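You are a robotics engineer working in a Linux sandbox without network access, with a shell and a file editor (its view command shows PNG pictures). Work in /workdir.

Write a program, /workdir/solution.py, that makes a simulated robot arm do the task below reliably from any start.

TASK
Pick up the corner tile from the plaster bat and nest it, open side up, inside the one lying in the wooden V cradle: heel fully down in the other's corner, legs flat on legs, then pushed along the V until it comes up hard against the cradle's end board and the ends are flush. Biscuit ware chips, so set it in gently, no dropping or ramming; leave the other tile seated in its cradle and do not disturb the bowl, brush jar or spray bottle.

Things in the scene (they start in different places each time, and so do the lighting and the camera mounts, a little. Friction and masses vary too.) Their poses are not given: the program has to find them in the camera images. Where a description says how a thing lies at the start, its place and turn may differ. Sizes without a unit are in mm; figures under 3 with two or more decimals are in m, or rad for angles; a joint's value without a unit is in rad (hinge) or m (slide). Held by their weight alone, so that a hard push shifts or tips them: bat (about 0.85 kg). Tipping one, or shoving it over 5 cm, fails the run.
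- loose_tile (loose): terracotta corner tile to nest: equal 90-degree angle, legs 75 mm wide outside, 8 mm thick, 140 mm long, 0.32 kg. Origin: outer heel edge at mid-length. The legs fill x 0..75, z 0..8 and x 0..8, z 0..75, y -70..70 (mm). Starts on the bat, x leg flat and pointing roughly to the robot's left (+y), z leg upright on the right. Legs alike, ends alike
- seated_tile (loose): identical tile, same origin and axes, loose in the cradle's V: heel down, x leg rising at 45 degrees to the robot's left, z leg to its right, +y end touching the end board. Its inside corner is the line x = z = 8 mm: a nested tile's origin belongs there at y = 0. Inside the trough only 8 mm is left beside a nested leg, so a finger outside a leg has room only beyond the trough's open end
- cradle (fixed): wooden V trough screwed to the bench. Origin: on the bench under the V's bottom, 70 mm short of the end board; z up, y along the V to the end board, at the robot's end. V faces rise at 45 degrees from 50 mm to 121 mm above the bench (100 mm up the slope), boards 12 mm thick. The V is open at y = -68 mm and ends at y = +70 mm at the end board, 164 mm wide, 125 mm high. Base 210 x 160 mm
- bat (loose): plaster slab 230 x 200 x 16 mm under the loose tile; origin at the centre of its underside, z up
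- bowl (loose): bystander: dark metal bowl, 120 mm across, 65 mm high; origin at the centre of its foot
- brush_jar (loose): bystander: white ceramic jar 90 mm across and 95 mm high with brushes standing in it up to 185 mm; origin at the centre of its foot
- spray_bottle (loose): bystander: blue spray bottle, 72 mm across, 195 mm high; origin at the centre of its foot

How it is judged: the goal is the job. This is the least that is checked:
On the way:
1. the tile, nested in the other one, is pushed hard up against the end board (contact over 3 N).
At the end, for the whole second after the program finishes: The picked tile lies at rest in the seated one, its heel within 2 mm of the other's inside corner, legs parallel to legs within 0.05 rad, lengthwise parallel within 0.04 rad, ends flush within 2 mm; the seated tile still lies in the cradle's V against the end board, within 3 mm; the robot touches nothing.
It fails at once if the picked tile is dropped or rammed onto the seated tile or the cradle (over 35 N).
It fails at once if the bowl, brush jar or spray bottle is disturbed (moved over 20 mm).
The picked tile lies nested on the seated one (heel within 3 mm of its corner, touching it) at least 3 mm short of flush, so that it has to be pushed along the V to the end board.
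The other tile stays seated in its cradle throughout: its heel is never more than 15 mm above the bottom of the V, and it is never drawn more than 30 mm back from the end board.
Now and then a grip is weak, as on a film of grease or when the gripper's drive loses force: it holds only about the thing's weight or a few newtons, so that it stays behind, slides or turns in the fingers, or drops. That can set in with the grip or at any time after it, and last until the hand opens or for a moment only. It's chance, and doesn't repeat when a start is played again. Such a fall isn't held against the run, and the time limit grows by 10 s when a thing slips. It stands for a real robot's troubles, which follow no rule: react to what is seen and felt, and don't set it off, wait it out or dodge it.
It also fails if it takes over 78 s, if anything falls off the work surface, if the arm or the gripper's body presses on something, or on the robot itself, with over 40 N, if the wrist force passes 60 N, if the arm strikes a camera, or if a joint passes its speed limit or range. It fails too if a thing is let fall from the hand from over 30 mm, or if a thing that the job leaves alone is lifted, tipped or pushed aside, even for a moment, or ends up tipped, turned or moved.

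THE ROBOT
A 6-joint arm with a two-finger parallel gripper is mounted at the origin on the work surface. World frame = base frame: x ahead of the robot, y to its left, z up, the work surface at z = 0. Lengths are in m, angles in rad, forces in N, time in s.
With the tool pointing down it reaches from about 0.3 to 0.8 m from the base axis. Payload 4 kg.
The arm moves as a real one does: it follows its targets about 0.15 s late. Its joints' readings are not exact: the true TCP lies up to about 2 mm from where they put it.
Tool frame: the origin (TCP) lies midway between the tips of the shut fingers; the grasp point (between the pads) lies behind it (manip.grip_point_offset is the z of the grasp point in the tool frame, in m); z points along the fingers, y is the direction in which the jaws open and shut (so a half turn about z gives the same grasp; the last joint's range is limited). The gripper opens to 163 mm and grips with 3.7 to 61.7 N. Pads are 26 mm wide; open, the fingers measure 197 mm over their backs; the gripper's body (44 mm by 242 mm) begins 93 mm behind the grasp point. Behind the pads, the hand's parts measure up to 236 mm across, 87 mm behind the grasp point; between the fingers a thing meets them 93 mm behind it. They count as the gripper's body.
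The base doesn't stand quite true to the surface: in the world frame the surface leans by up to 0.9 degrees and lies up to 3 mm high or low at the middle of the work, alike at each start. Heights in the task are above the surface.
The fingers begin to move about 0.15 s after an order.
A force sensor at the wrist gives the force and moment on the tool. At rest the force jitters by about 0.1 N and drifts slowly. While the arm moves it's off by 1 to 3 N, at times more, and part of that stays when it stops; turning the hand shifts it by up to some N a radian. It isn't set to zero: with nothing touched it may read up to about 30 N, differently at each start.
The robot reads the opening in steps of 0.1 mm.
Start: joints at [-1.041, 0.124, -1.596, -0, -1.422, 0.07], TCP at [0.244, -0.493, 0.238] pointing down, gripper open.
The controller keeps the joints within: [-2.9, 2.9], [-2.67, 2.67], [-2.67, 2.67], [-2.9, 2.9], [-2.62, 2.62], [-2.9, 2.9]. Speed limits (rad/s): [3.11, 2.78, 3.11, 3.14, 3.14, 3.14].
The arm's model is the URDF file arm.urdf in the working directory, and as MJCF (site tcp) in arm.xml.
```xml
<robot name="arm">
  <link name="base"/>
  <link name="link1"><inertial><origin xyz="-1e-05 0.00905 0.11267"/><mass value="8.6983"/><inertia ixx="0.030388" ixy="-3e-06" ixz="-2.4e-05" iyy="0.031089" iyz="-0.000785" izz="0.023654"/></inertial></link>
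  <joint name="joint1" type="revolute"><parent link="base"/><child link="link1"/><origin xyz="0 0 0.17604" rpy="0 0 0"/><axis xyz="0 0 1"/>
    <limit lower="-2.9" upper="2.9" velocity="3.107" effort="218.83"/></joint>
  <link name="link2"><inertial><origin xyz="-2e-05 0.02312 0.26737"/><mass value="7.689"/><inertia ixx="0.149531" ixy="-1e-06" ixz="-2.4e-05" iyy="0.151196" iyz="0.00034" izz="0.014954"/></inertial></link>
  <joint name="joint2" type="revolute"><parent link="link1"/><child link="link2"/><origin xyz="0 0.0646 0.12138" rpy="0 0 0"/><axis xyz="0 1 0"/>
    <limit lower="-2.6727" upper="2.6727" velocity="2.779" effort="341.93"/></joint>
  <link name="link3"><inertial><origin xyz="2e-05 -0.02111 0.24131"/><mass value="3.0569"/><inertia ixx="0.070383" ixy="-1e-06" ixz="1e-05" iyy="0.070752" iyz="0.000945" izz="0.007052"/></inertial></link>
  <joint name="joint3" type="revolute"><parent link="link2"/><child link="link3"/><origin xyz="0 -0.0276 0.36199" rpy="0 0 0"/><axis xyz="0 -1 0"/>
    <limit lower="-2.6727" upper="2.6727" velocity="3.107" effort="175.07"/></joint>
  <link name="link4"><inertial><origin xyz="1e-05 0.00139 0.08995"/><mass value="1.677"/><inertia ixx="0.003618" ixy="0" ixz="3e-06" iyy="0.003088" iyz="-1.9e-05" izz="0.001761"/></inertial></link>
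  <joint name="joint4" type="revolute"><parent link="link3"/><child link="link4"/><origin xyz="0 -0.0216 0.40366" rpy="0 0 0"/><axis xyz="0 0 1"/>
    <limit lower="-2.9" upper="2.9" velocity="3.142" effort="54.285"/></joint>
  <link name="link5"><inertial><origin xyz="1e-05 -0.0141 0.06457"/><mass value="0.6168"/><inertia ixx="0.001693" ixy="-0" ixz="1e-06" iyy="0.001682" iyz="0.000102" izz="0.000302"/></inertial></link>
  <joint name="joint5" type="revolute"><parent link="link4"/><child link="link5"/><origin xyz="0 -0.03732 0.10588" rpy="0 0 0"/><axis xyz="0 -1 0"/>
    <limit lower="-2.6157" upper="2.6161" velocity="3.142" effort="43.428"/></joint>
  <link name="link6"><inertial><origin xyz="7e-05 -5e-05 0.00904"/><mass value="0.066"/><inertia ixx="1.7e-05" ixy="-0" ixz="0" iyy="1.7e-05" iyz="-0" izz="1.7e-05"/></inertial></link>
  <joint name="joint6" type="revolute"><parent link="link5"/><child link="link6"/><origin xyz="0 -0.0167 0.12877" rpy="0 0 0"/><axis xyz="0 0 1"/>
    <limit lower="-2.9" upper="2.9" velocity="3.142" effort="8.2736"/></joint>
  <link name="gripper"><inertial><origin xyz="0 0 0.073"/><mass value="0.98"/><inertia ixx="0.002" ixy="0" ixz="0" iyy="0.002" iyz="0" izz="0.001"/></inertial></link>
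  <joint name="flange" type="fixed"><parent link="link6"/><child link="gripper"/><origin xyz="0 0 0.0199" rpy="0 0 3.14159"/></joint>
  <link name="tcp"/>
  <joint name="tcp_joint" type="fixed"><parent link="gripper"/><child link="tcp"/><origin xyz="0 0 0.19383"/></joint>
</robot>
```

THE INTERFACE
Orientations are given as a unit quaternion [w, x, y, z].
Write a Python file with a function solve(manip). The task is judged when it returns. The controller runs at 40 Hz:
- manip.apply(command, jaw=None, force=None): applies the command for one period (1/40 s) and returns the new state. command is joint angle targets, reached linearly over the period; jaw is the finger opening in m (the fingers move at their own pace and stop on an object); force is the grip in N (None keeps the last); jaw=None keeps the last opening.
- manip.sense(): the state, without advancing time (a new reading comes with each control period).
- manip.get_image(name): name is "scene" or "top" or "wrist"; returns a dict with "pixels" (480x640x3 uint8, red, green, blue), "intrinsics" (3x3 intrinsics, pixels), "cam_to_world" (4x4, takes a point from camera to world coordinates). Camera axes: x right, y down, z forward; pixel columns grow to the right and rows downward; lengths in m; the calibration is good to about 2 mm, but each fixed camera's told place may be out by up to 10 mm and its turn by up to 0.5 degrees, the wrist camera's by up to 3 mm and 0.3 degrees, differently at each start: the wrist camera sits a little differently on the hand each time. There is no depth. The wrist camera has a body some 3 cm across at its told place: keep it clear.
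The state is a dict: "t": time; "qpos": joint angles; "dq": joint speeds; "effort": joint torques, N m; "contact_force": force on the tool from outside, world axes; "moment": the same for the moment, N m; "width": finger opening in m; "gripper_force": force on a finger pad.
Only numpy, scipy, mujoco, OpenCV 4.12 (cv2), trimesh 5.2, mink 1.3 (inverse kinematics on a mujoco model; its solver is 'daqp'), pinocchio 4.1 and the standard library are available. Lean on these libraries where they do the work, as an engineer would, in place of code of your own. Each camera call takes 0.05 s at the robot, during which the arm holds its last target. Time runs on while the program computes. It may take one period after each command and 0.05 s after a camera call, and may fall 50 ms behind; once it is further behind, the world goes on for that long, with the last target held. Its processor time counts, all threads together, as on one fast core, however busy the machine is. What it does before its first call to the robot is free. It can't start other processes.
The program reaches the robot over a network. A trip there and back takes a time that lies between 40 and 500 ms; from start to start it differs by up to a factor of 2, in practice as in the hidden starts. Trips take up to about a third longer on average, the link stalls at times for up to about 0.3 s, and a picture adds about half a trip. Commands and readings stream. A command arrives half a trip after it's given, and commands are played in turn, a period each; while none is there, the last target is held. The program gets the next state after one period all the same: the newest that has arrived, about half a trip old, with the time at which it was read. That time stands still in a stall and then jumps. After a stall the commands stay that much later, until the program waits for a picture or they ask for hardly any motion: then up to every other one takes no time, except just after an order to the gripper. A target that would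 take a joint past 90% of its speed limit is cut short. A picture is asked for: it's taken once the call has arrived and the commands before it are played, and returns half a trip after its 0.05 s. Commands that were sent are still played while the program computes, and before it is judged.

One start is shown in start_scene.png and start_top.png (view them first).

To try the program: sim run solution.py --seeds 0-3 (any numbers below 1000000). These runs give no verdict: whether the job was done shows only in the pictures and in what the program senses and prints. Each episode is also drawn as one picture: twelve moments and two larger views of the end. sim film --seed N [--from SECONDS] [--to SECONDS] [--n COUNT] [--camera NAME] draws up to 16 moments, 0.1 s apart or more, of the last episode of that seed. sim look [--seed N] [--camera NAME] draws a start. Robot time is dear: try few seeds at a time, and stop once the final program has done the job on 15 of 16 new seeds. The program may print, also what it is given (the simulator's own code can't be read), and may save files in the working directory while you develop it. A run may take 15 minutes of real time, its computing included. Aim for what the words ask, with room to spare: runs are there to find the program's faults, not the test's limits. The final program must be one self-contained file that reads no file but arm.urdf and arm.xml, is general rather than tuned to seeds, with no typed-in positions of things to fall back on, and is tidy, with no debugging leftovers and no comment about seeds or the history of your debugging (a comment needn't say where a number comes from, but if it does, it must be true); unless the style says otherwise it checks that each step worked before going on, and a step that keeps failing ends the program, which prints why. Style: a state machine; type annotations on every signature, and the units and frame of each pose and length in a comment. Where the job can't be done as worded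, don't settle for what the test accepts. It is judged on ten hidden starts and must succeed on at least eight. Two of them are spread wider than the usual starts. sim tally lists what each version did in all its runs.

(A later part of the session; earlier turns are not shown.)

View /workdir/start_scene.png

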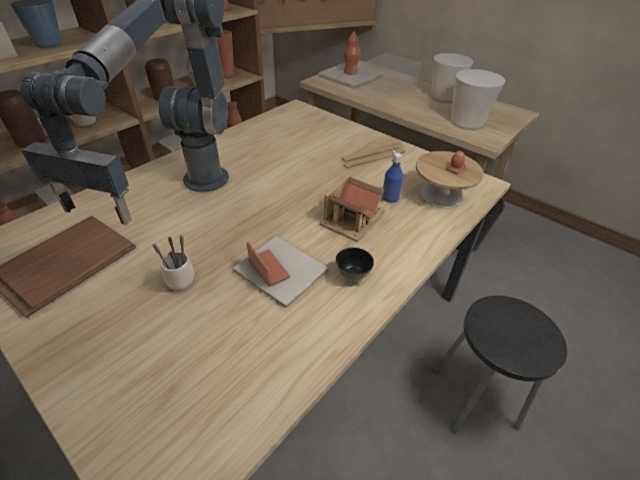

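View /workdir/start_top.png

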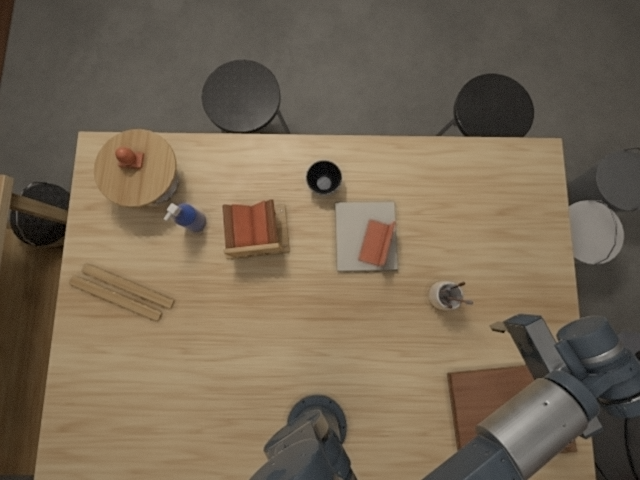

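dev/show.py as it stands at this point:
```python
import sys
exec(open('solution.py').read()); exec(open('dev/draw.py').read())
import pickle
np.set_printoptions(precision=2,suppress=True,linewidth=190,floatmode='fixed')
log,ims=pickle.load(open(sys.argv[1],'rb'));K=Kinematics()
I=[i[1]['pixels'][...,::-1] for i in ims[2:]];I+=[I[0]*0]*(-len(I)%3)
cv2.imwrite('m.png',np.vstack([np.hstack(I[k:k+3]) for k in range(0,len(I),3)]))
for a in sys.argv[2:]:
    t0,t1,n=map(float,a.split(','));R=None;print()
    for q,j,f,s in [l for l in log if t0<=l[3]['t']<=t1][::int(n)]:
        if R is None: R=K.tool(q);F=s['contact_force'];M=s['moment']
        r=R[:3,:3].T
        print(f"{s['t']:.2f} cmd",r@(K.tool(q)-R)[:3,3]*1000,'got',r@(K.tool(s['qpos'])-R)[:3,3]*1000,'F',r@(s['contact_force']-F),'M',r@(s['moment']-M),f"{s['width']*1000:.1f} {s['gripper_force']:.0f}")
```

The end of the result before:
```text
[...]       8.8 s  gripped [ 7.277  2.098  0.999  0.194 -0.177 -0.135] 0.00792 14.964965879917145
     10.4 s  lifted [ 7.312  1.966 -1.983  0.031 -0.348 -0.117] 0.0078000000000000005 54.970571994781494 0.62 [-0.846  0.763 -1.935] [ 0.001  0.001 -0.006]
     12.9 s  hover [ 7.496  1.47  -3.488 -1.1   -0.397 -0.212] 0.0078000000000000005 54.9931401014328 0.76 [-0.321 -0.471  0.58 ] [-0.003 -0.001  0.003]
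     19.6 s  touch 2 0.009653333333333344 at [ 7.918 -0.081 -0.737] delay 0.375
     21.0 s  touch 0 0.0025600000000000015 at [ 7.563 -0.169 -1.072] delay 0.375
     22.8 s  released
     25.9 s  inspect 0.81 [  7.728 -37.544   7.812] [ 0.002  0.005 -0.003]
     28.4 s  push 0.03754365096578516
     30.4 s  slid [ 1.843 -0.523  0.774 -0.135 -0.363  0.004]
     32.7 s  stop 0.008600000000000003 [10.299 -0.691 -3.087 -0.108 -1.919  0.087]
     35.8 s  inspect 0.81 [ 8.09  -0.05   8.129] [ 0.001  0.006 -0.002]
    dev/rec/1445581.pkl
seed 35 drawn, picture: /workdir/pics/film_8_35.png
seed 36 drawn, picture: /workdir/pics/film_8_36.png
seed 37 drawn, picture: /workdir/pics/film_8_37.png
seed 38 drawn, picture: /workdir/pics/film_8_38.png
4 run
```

```bash
cd /workdir; python dev/show.py dev/rec/1445581.pkl 14.6,23,6; python dev/show.py dev/rec/1445700.pkl 14.3,23.8,8 32.3,36.5,6;  python dev/show.py dev/rec/1445700.pkl
```

View /workdir/m.png

```text

14.61 cmd [0.00 0.00 0.00] got [ 0.18  0.18 -0.91] F [0.00 0.00 0.00] M [0.00 0.00 0.00] 7.8 55
14.77 cmd [0.00 0.00 0.00] got [ 0.32  0.24 -0.89] F [ 0.19  0.06 -0.27] M [ 0.00 -0.00  0.01] 7.8 55
14.91 cmd [ 0.00 -0.00  0.27] got [ 0.28 -0.02 -0.62] F [ 0.35 -0.23 -0.07] M [0.02 0.01 0.01] 7.8 55
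15.04 cmd [ 0.00 -0.00  0.59] got [ 0.20 -0.11 -0.33] F [0.56 0.08 0.03] M [0.00 0.02 0.00] 7.8 55
15.22 cmd [ 0.00 -0.00  0.91] got [-0.10  0.06  0.21] F [ 0.49 -0.21  0.38] M [0.00 0.02 0.01] 7.8 55
15.34 cmd [ 0.00 -0.00  1.23] got [-0.08  0.10  0.45] F [ 0.33 -0.42  0.30] M [0.02 0.02 0.01] 7.8 55
15.51 cmd [ 0.00 -0.00  1.55] got [ 0.01 -0.04  0.82] F [ 0.61 -0.18  0.13] M [0.02 0.02 0.01] 7.8 55
15.68 cmd [ 0.01 -0.00  1.87] got [-0.02  0.03  1.17] F [ 0.44 -0.01  0.22] M [0.01 0.02 0.01] 7.8 55
15.80 cmd [ 0.01 -0.00  2.19] got [-0.04  0.07  1.39] F [ 0.52 -0.06  0.15] M [ 0.01  0.02 -0.00] 7.8 55
15.97 cmd [ 0.01 -0.00  2.51] got [ 0.03 -0.05  1.79] F [ 0.27 -0.25 -0.07] M [0.01 0.01 0.01] 7.8 55
16.12 cmd [ 0.01 -0.00  2.83] got [-0.00  0.02  2.13] F [ 0.13 -0.17 -0.04] M [0.01 0.00 0.00] 7.8 55
16.24 cmd [ 0.01 -0.00  3.15] got [-0.02  0.06  2.37] F [-0.09 -0.22 -0.20] M [ 0.01 -0.02  0.00] 7.8 55
16.41 cmd [ 0.01 -0.00  3.47] got [ 0.03 -0.05  2.73] F [-0.09 -0.15 -0.07] M [ 0.02 -0.01  0.01] 7.8 55
16.55 cmd [ 0.01 -0.00  3.79] got [0.01 0.01 3.03] F [ 0.43 -0.45 -0.35] M [0.02 0.00 0.02] 7.8 55
16.72 cmd [ 0.01 -0.00  4.11] got [-0.03  0.07  3.37] F [ 0.22 -0.24 -0.05] M [-0.01 -0.01  0.01] 7.8 55
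16.87 cmd [ 0.01 -0.00  4.43] got [ 0.04 -0.05  3.70] F [ 0.34 -0.33 -0.04] M [0.02 0.01 0.02] 7.8 55
17.02 cmd [ 0.01 -0.00  4.75] got [0.00 0.01 4.01] F [ 0.56 -0.60 -0.02] M [0.02 0.01 0.02] 7.8 55
17.05 cmd [ 0.01 -0.00  5.01] got [0.00 0.02 4.09] F [ 0.47 -0.53 -0.16] M [0.02 0.01 0.01] 7.8 55
17.32 cmd [ 0.01 -0.00  5.01] got [ 0.02 -0.05  4.62] F [ 0.42 -0.23 -0.02] M [0.01 0.01 0.02] 7.8 55
17.43 cmd [ 0.02 -0.00  5.33] got [ 0.02 -0.04  4.66] F [ 0.49 -0.37  0.04] M [0.01 0.02 0.02] 7.8 55
17.62 cmd [ 0.02 -0.00  5.65] got [ 0.16 -0.01  4.71] F [ 0.38 -0.18 -0.22] M [0.01 0.01 0.01] 7.8 55
17.68 cmd [ 0.02 -0.00  5.97] got [ 0.17 -0.06  4.84] F [ 0.15 -0.14 -0.20] M [0.02 0.01 0.00] 7.8 55
17.92 cmd [ 0.02 -0.00  6.03] got [-0.08 -0.00  5.71] F [ 0.17 -0.18  0.16] M [0.02 0.01 0.00] 7.8 55
18.07 cmd [ 0.02 -0.00  6.35] got [-0.04 -0.01  5.75] F [-0.02  0.09  0.18] M [0.00 0.02 0.00] 7.8 55
18.22 cmd [ 0.02 -0.00  6.67] got [ 0.09 -0.05  5.85] F [0.12 0.24 0.16] M [ 0.00  0.01 -0.01] 7.8 55
18.38 cmd [ 0.02 -0.00  6.99] got [0.05 0.03 6.23] F [ 0.10 -0.26 -0.01] M [0.01 0.01 0.00] 7.8 55
18.52 cmd [ 0.02 -0.00  7.31] got [-0.06  0.03  6.71] F [0.21 0.17 0.04] M [-0.00  0.01 -0.01] 7.8 55
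18.62 cmd [ 0.02 -0.00  7.63] got [-0.02  0.03  6.85] F [ 0.16 -0.08 -0.03] M [0.01 0.01 0.00] 7.8 55
18.81 cmd [ 0.02 -0.00  7.95] got [-0.01  0.06  7.20] F [-0.07 -0.02 -0.24] M [-0.02 -0.01  0.01] 7.8 55
18.97 cmd [ 0.02 -0.00  8.27] got [ 0.04 -0.03  7.56] F [ 0.27 -0.34 -0.03] M [0.02 0.00 0.02] 7.8 55
19.12 cmd [ 0.02 -0.00  8.59] got [0.00 0.03 7.88] F [ 0.31 -0.27 -0.02] M [0.01 0.01 0.02] 7.8 55
19.27 cmd [ 0.03 -0.00  8.91] got [ 0.03 -0.03  8.21] F [ 0.42 -0.30 -0.01] M [0.02 0.02 0.01] 7.8 55
19.41 cmd [ 0.03 -0.00  9.23] got [ 0.04 -0.03  8.48] F [ 0.29 -0.11  0.24] M [0.01 0.03 0.01] 7.8 55
19.57 cmd [ 0.03 -0.00  9.55] got [0.08 0.04 8.69] F [ 0.25  0.39 -1.97] M [ 0.01 -0.06 -0.01] 7.8 55
19.73 cmd [ 0.02 -0.00  8.05] got [0.14 0.12 8.82] F [-0.05  1.09 -4.69] M [-0.00 -0.20 -0.05] 7.8 55
19.87 cmd [ 0.02 -0.00  8.05] got [0.17 0.19 8.92] F [-0.29  1.59 -7.30] M [ 0.00 -0.32 -0.06] 7.8 55
20.00 cmd [ 0.02 -0.00  8.05] got [0.17 0.19 8.92] F [-0.33  1.56 -7.20] M [ 0.01 -0.32 -0.05] 7.8 55
20.12 cmd [ 0.02 -0.00  8.05] got [0.17 0.20 8.92] F [-0.39  1.48 -7.34] M [ 0.01 -0.32 -0.06] 7.8 55
20.32 cmd [0.02 0.32 8.05] got [0.18 0.19 8.91] F [-0.29  1.50 -7.20] M [ 0.01 -0.32 -0.05] 7.8 55
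20.47 cmd [0.02 0.80 8.05] got [0.18 0.19 8.91] F [-0.33  1.51 -7.26] M [ 0.02 -0.32 -0.05] 7.8 55
20.61 cmd [0.02 1.28 8.05] got [0.17 0.19 8.91] F [-0.39  1.51 -7.25] M [ 0.01 -0.32 -0.05] 7.8 55
20.73 cmd [0.02 1.76 8.05] got [0.18 0.19 8.92] F [-0.20  1.29 -7.11] M [ 0.06 -0.26 -0.03] 7.8 55
20.90 cmd [0.02 2.24 8.05] got [0.17 0.30 9.02] F [  0.74   0.45 -11.37] M [ 0.32 -0.10  0.03] 7.8 55
21.05 cmd [0.02 1.36 8.05] got [0.18 0.36 9.07] F [  1.51  -1.26 -15.13] M [0.69 0.03 0.08] 7.8 55
21.21 cmd [0.02 1.36 8.05] got [0.20 0.41 9.10] F [  2.48  -2.97 -18.92] M [1.06 0.20 0.12] 7.8 55
21.34 cmd [0.02 1.36 8.05] got [0.22 0.41 9.12] F [  2.70  -2.71 -20.81] M [1.01 0.22 0.12] 7.8 55
21.48 cmd [0.02 1.36 8.22] got [0.21 0.42 9.13] F [  2.78  -2.68 -20.78] M [1.00 0.22 0.12] 7.8 55
21.68 cmd [0.02 1.36 8.83] got [0.22 0.40 9.13] F [  2.80  -2.70 -20.84] M [1.00 0.22 0.13] 7.8 55
21.80 cmd [0.02 1.36 8.85] got [0.22 0.41 9.13] F [  2.75  -2.69 -20.80] M [1.01 0.22 0.13] 7.8 55
21.93 cmd [0.02 1.36 8.85] got [0.03 0.46 9.35] F [ 0.92 -0.73 -8.37] M [0.39 0.14 0.03] 8.0 5
22.12 cmd [0.02 1.36 8.85] got [0.07 0.48 9.36] F [ 1.19 -1.37 -9.43] M [0.47 0.09 0.03] 8.0 5
22.27 cmd [0.02 1.36 8.85] got [-0.13  0.72  9.74] F [ 0.87 -0.42 -2.57] M [ 0.26 -0.02  0.03] 8.0 5
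22.38 cmd [0.02 1.36 8.85] got [-0.17  0.79  9.82] F [ 0.61 -0.83 -2.80] M [ 0.35 -0.08  0.03] 8.0 5
22.56 cmd [0.02 1.36 8.85] got [-0.18  0.79  9.84] F [ 0.65 -1.13 -2.09] M [ 0.35 -0.09  0.10] 11.4 0
22.71 cmd [0.02 1.36 8.85] got [-0.18  0.79  9.84] F [ 0.54 -1.53 -1.90] M [ 0.39 -0.10  0.10] 14.2 0
22.88 cmd [0.02 1.36 8.56] got [-0.16  0.89  9.73] F [ 0.31 -2.47 -2.04] M [ 0.54 -0.10  0.12] 18.2 0

14.31 cmd [0.00 0.00 0.00] got [ 0.16 -0.34 -0.29] F [0.00 0.00 0.00] M [0.00 0.00 0.00] 7.8 55
14.51 cmd [0.00 0.00 0.23] got [ 0.24 -0.27 -0.31] F [-0.15  0.04 -0.25] M [-0.00  0.00 -0.01] 7.8 55
14.70 cmd [0.00 0.00 0.69] got [ 0.17 -0.18 -0.21] F [-0.09 -0.06 -0.15] M [ 0.01  0.01 -0.00] 7.8 55
14.91 cmd [0.00 0.00 1.14] got [-0.07  0.28  0.26] F [ 0.15  0.10 -0.16] M [-0.00 -0.00  0.00] 7.8 55
15.10 cmd [0.00 0.00 1.60] got [0.13 0.36 0.44] F [0.24 0.22 0.10] M [0.00 0.01 0.00] 7.8 55
15.31 cmd [0.00 0.00 2.06] got [0.19 0.54 0.75] F [0.12 0.17 0.20] M [ 0.00  0.01 -0.01] 7.8 55
15.48 cmd [0.01 0.01 2.51] got [0.21 0.79 0.95] F [0.35 0.02 0.27] M [-0.00  0.00  0.00] 7.8 55
15.68 cmd [0.01 0.01 2.97] got [0.15 0.35 1.78] F [-0.02 -0.01 -0.04] M [0.01 0.00 0.00] 7.8 55
15.88 cmd [0.01 0.01 3.43] got [0.01 0.13 2.55] F [-0.25  0.01  0.22] M [ 0.01 -0.00  0.00] 7.8 55
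16.08 cmd [0.01 0.01 3.89] got [ 0.04 -0.01  3.09] F [-0.17  0.24  0.09] M [-0.00 -0.00  0.00] 7.8 55
16.26 cmd [0.01 0.01 4.34] got [-0.01  0.05  3.48] F [-0.38  0.05  0.09] M [-0.01  0.00 -0.00] 7.8 55
16.48 cmd [0.01 0.01 4.80] got [ 0.02 -0.00  4.01] F [-0.17  0.22 -0.08] M [-0.00 -0.00  0.01] 7.8 55
16.67 cmd [0.01 0.01 5.26] got [-0.00  0.04  4.43] F [ 0.04  0.14 -0.14] M [-0.01 -0.01 -0.01] 7.8 55
16.89 cmd [0.01 0.01 5.71] got [-0.01  0.03  4.97] F [0.01 0.35 0.08] M [-0.00  0.00 -0.01] 7.8 55
17.10 cmd [0.01 0.01 6.17] got [ 0.04 -0.05  5.44] F [-0.20  0.21 -0.17] M [ 0.00 -0.00 -0.00] 7.8 55
17.31 cmd [0.01 0.01 6.63] got [-0.01  0.06  5.89] F [-0.17  0.20 -0.00] M [ 0.01 -0.00  0.00] 7.8 55
17.48 cmd [0.02 0.01 7.09] got [ 0.04 -0.04  6.29] F [-0.16 -0.01  0.12] M [ 0.00 -0.00 -0.01] 7.8 55
17.71 cmd [0.02 0.02 7.54] got [-0.00  0.08  6.79] F [-0.39  0.07  0.17] M [-0.02 -0.00  0.00] 7.8 55
17.88 cmd [0.02 0.02 8.00] got [ 0.01 -0.01  7.21] F [-0.15 -0.04  0.02] M [ 0.00  0.01 -0.01] 7.8 55
18.08 cmd [0.02 0.02 8.46] got [0.00 0.07 7.61] F [-0.31  0.35 -0.01] M [-0.02 -0.01 -0.01] 7.8 55
18.31 cmd [0.02 0.02 8.91] got [-0.01  0.03  8.20] F [0.06 0.03 0.12] M [-0.01  0.00 -0.00] 7.8 55
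18.51 cmd [0.02 0.02 9.37] got [ 0.05 -0.03  8.65] F [0.19 0.08 0.16] M [ 0.00  0.01 -0.01] 7.8 55
18.70 cmd [0.02 0.02 9.77] got [-0.00  0.06  9.08] F [-0.28  0.25 -0.10] M [ 0.00  0.01 -0.00] 7.8 55
18.87 cmd [ 0.02  0.02 10.23] got [ 0.06 -0.03  9.40] F [-0.29  0.22 -0.13] M [0.01 0.00 0.00] 7.8 55
19.09 cmd [ 0.02  0.02 10.69] got [-0.00  0.07  9.91] F [-0.26  0.61 -0.08] M [-0.00 -0.00 -0.01] 7.8 55
19.29 cmd [ 0.02  0.02 11.14] got [ 0.05 -0.02 10.38] F [-0.41  0.40 -0.07] M [-0.00  0.00 -0.01] 7.8 55
19.50 cmd [ 0.03  0.02 11.60] got [ 0.04  0.01 10.85] F [-0.18  0.45  0.01] M [-0.01  0.00 -0.00] 7.8 55
19.71 cmd [ 0.03  0.02 12.06] got [ 0.02  0.02 11.32] F [-0.37  0.52 -0.09] M [-0.00 -0.00 -0.01] 7.8 55
19.89 cmd [ 0.03  0.03 12.51] got [ 0.03  0.02 11.73] F [-0.11  0.12  0.01] M [ 0.00  0.00 -0.00] 7.8 55
20.11 cmd [ 0.03  0.03 12.97] got [ 0.02  0.03 12.26] F [-0.05  0.19  0.18] M [-0.01  0.00  0.00] 7.8 55
20.29 cmd [ 0.03  0.03 13.43] got [ 0.03  0.02 12.66] F [-0.17 -0.23  0.19] M [ 0.00  0.00 -0.01] 7.8 55
20.50 cmd [ 0.03  0.03 13.89] got [ 0.03  0.03 13.13] F [-0.43 -0.30 -0.04] M [ 0.01  0.01 -0.01] 7.8 55
20.71 cmd [ 0.03  0.03 12.51] got [ 0.10  0.05 13.27] F [-0.96 -0.06 -4.59] M [ 0.04 -0.26 -0.00] 7.8 55
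20.90 cmd [ 0.03  0.03 12.51] got [ 0.17  0.08 13.33] F [-1.56 -0.24 -8.78] M [ 0.08 -0.47 -0.00] 7.8 55
21.11 cmd [ 0.03  0.03 12.51] got [ 0.17  0.08 13.33] F [-1.49 -0.25 -8.71] M [ 0.09 -0.47 -0.00] 7.8 55
21.30 cmd [ 0.03  0.45 12.51] got [ 0.17  0.08 13.34] F [-1.53 -0.26 -8.72] M [ 0.08 -0.47 -0.00] 7.8 55
21.50 cmd [ 0.03  1.14 12.51] got [ 0.17  0.07 13.33] F [-1.51 -0.29 -8.70] M [ 0.09 -0.47 -0.01] 7.8 55
21.69 cmd [ 0.03  1.83 12.51] got [ 0.18  0.07 13.33] F [-1.46 -0.45 -8.76] M [ 0.12 -0.46  0.02] 7.8 55
21.77 cmd [ 0.03  2.34 12.51] got [ 0.17  0.08 13.34] F [-1.29 -0.76 -9.47] M [ 0.20 -0.41  0.02] 7.8 55
22.11 cmd [ 0.03  1.23 12.51] got [ 0.23  0.22 13.45] F [  1.93  -3.11 -20.11] M [0.85 0.11 0.10] 7.8 55
22.31 cmd [ 0.03  1.23 12.51] got [ 0.24  0.32 13.48] F [  1.85  -4.75 -21.46] M [1.25 0.07 0.14] 7.8 55
22.50 cmd [ 0.03  1.23 12.91] got [ 0.24  0.32 13.48] F [  1.92  -4.74 -21.47] M [1.24 0.08 0.13] 7.8 55
22.71 cmd [ 0.03  1.23 13.31] got [ 0.24  0.32 13.48] F [  1.90  -4.68 -21.41] M [1.24 0.08 0.13] 7.8 55
22.91 cmd [ 0.03  1.23 13.31] got [ 0.09  0.37 13.68] F [ 0.37 -0.73 -9.46] M [ 0.27 -0.02  0.02] 8.0 5
23.09 cmd [ 0.03  1.23 13.31] got [ 0.10  0.38 13.70] F [ 0.86 -1.22 -9.99] M [0.34 0.07 0.03] 8.0 5
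23.28 cmd [ 0.03  1.23 13.31] got [ 0.10  0.38 13.70] F [  0.89  -1.22 -10.05] M [0.34 0.07 0.02] 8.0 5
23.51 cmd [ 0.03  1.23 13.31] got [-0.10  0.56 13.97] F [ 0.03 -1.67 -3.02] M [ 0.46 -0.13  0.11] 11.5 0
23.70 cmd [ 0.03  1.23 13.31] got [-0.14  0.62 14.05] F [ 0.15 -1.44 -2.91] M [ 0.42 -0.15  0.12] 16.4 0

32.32 cmd [0.00 0.00 0.00] got [ 0.40 -0.04  0.02] F [0.00 0.00 0.00] M [0.00 0.00 0.00] 0.5 1
32.48 cmd [-0.59 -0.00 -0.12] got [ 0.36 -0.02  0.04] F [ 0.16 -0.03 -0.38] M [0.00 0.04 0.00] 0.5 1
32.62 cmd [-1.18 -0.00 -0.24] got [ 0.23 -0.02 -0.00] F [ 0.02 -0.03  0.12] M [0.03 0.02 0.00] 0.5 1
32.78 cmd [-1.76 -0.00 -0.36] got [-0.26 -0.03 -0.10] F [-0.03  0.18  0.21] M [0.01 0.03 0.00] 0.5 1
32.94 cmd [-2.35 -0.00 -0.48] got [-0.92 -0.04 -0.22] F [-0.32  0.00 -0.01] M [-0.00  0.03  0.00] 0.5 1
33.09 cmd [-2.94 -0.00 -0.60] got [-1.50 -0.06 -0.32] F [-0.03 -0.04 -0.15] M [-0.02  0.04 -0.00] 0.5 1
33.24 cmd [-3.53 -0.00 -0.72] got [-2.06 -0.03 -0.45] F [ 0.52 -0.56 -0.03] M [0.05 0.04 0.00] 0.5 1
33.39 cmd [-4.12 -0.00 -0.84] got [-2.66 -0.03 -0.57] F [-0.01 -0.38 -0.05] M [0.05 0.04 0.00] 0.5 1
33.53 cmd [-4.70 -0.00 -0.96] got [-3.23 -0.03 -0.68] F [ 0.28 -0.57  0.05] M [0.06 0.05 0.01] 0.5 1
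33.67 cmd [-5.29 -0.00 -1.08] got [-3.77 -0.02 -0.78] F [ 0.25 -0.58 -0.11] M [0.08 0.05 0.01] 0.5 1
33.84 cmd [-5.88 -0.00 -1.20] got [-4.46 -0.02 -0.93] F [ 0.54 -1.01  0.17] M [0.09 0.06 0.02] 0.5 1
33.99 cmd [-6.37 -0.00 -1.30] got [-5.06 -0.02 -1.05] F [ 0.60 -0.71 -0.09] M [0.12 0.06 0.00] 0.5 1
34.13 cmd [-6.96 -0.00 -1.42] got [-5.59 -0.02 -1.15] F [ 0.40 -0.67  0.04] M [0.12 0.06 0.01] 0.5 1
34.29 cmd [-7.54 -0.00 -1.54] got [-6.09 -0.01 -1.24] F [ 0.35 -0.89 -0.49] M [0.14 0.07 0.01] 0.5 1
34.39 cmd [-8.13 -0.00 -1.66] got [-6.47 -0.01 -1.33] F [ 0.32 -0.66 -0.16] M [0.16 0.07 0.01] 0.5 1
34.58 cmd [-8.72 -0.00 -1.78] got [-7.25 -0.01 -1.48] F [ 0.51 -0.95 -0.10] M [0.18 0.07 0.01] 0.5 1
34.70 cmd [-9.31 -0.00 -1.90] got [-7.71  0.00 -1.57] F [ 0.54 -0.68  0.07] M [0.18 0.06 0.01] 0.5 1
34.88 cmd [-9.90 -0.00 -2.02] got [-8.32 -0.01 -1.70] F [ 0.38 -1.19 -0.43] M [0.17 0.06 0.00] 0.5 1
35.03 cmd [-10.48  -0.00  -2.14] got [-8.91 -0.02 -1.85] F [ 1.11 -1.04 -0.25] M [ 0.18  0.23 -0.01] 0.5 2
35.19 cmd [-11.07  -0.00  -2.26] got [-9.03 -0.05 -2.05] F [ 3.61 -0.48  2.65] M [ 0.11  0.75 -0.03] 0.5 3
35.33 cmd [-11.66  -0.00  -2.38] got [-9.12 -0.06 -2.18] F [ 5.89 -0.12  5.07] M [ 0.06  1.22 -0.05] 0.5 4
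35.48 cmd [-12.15  -0.00  -2.48] got [-9.16 -0.08 -2.36] F [7.98 0.55 6.88] M [-0.02  1.69 -0.06] 0.5 5
35.64 cmd [-12.15  -0.00  -2.48] got [-9.11 -0.10 -2.66] F [10.59  1.03  8.18] M [-0.11  2.17 -0.08] 0.5 6
35.79 cmd [-10.03  -0.00  -2.04] got [-9.05 -0.13 -2.96] F [12.56  1.34  8.91] M [-0.21  2.59 -0.10] 0.5 7
35.93 cmd [-2.51 -0.00 -0.51] got [-9.00 -0.13 -3.13] F [12.91  1.45  9.21] M [-0.23  2.67 -0.09] 0.5 7
36.08 cmd [-0.39  0.00 -0.11] got [-9.05 -0.14 -2.90] F [10.67  1.39  8.34] M [-0.25  2.25 -0.07] 0.5 6
36.24 cmd [ 1.07  0.01 -7.18] got [-6.36 -0.68 -0.81] F [-2.82 -1.12  1.03] M [ 0.18 -0.48  0.05] 0.5 0
36.38 cmd [  5.74   0.04 -29.78] got [-1.92 -0.85  0.43] F [-2.18 -1.24  0.53] M [ 0.19 -0.44  0.04] 0.5 0
```

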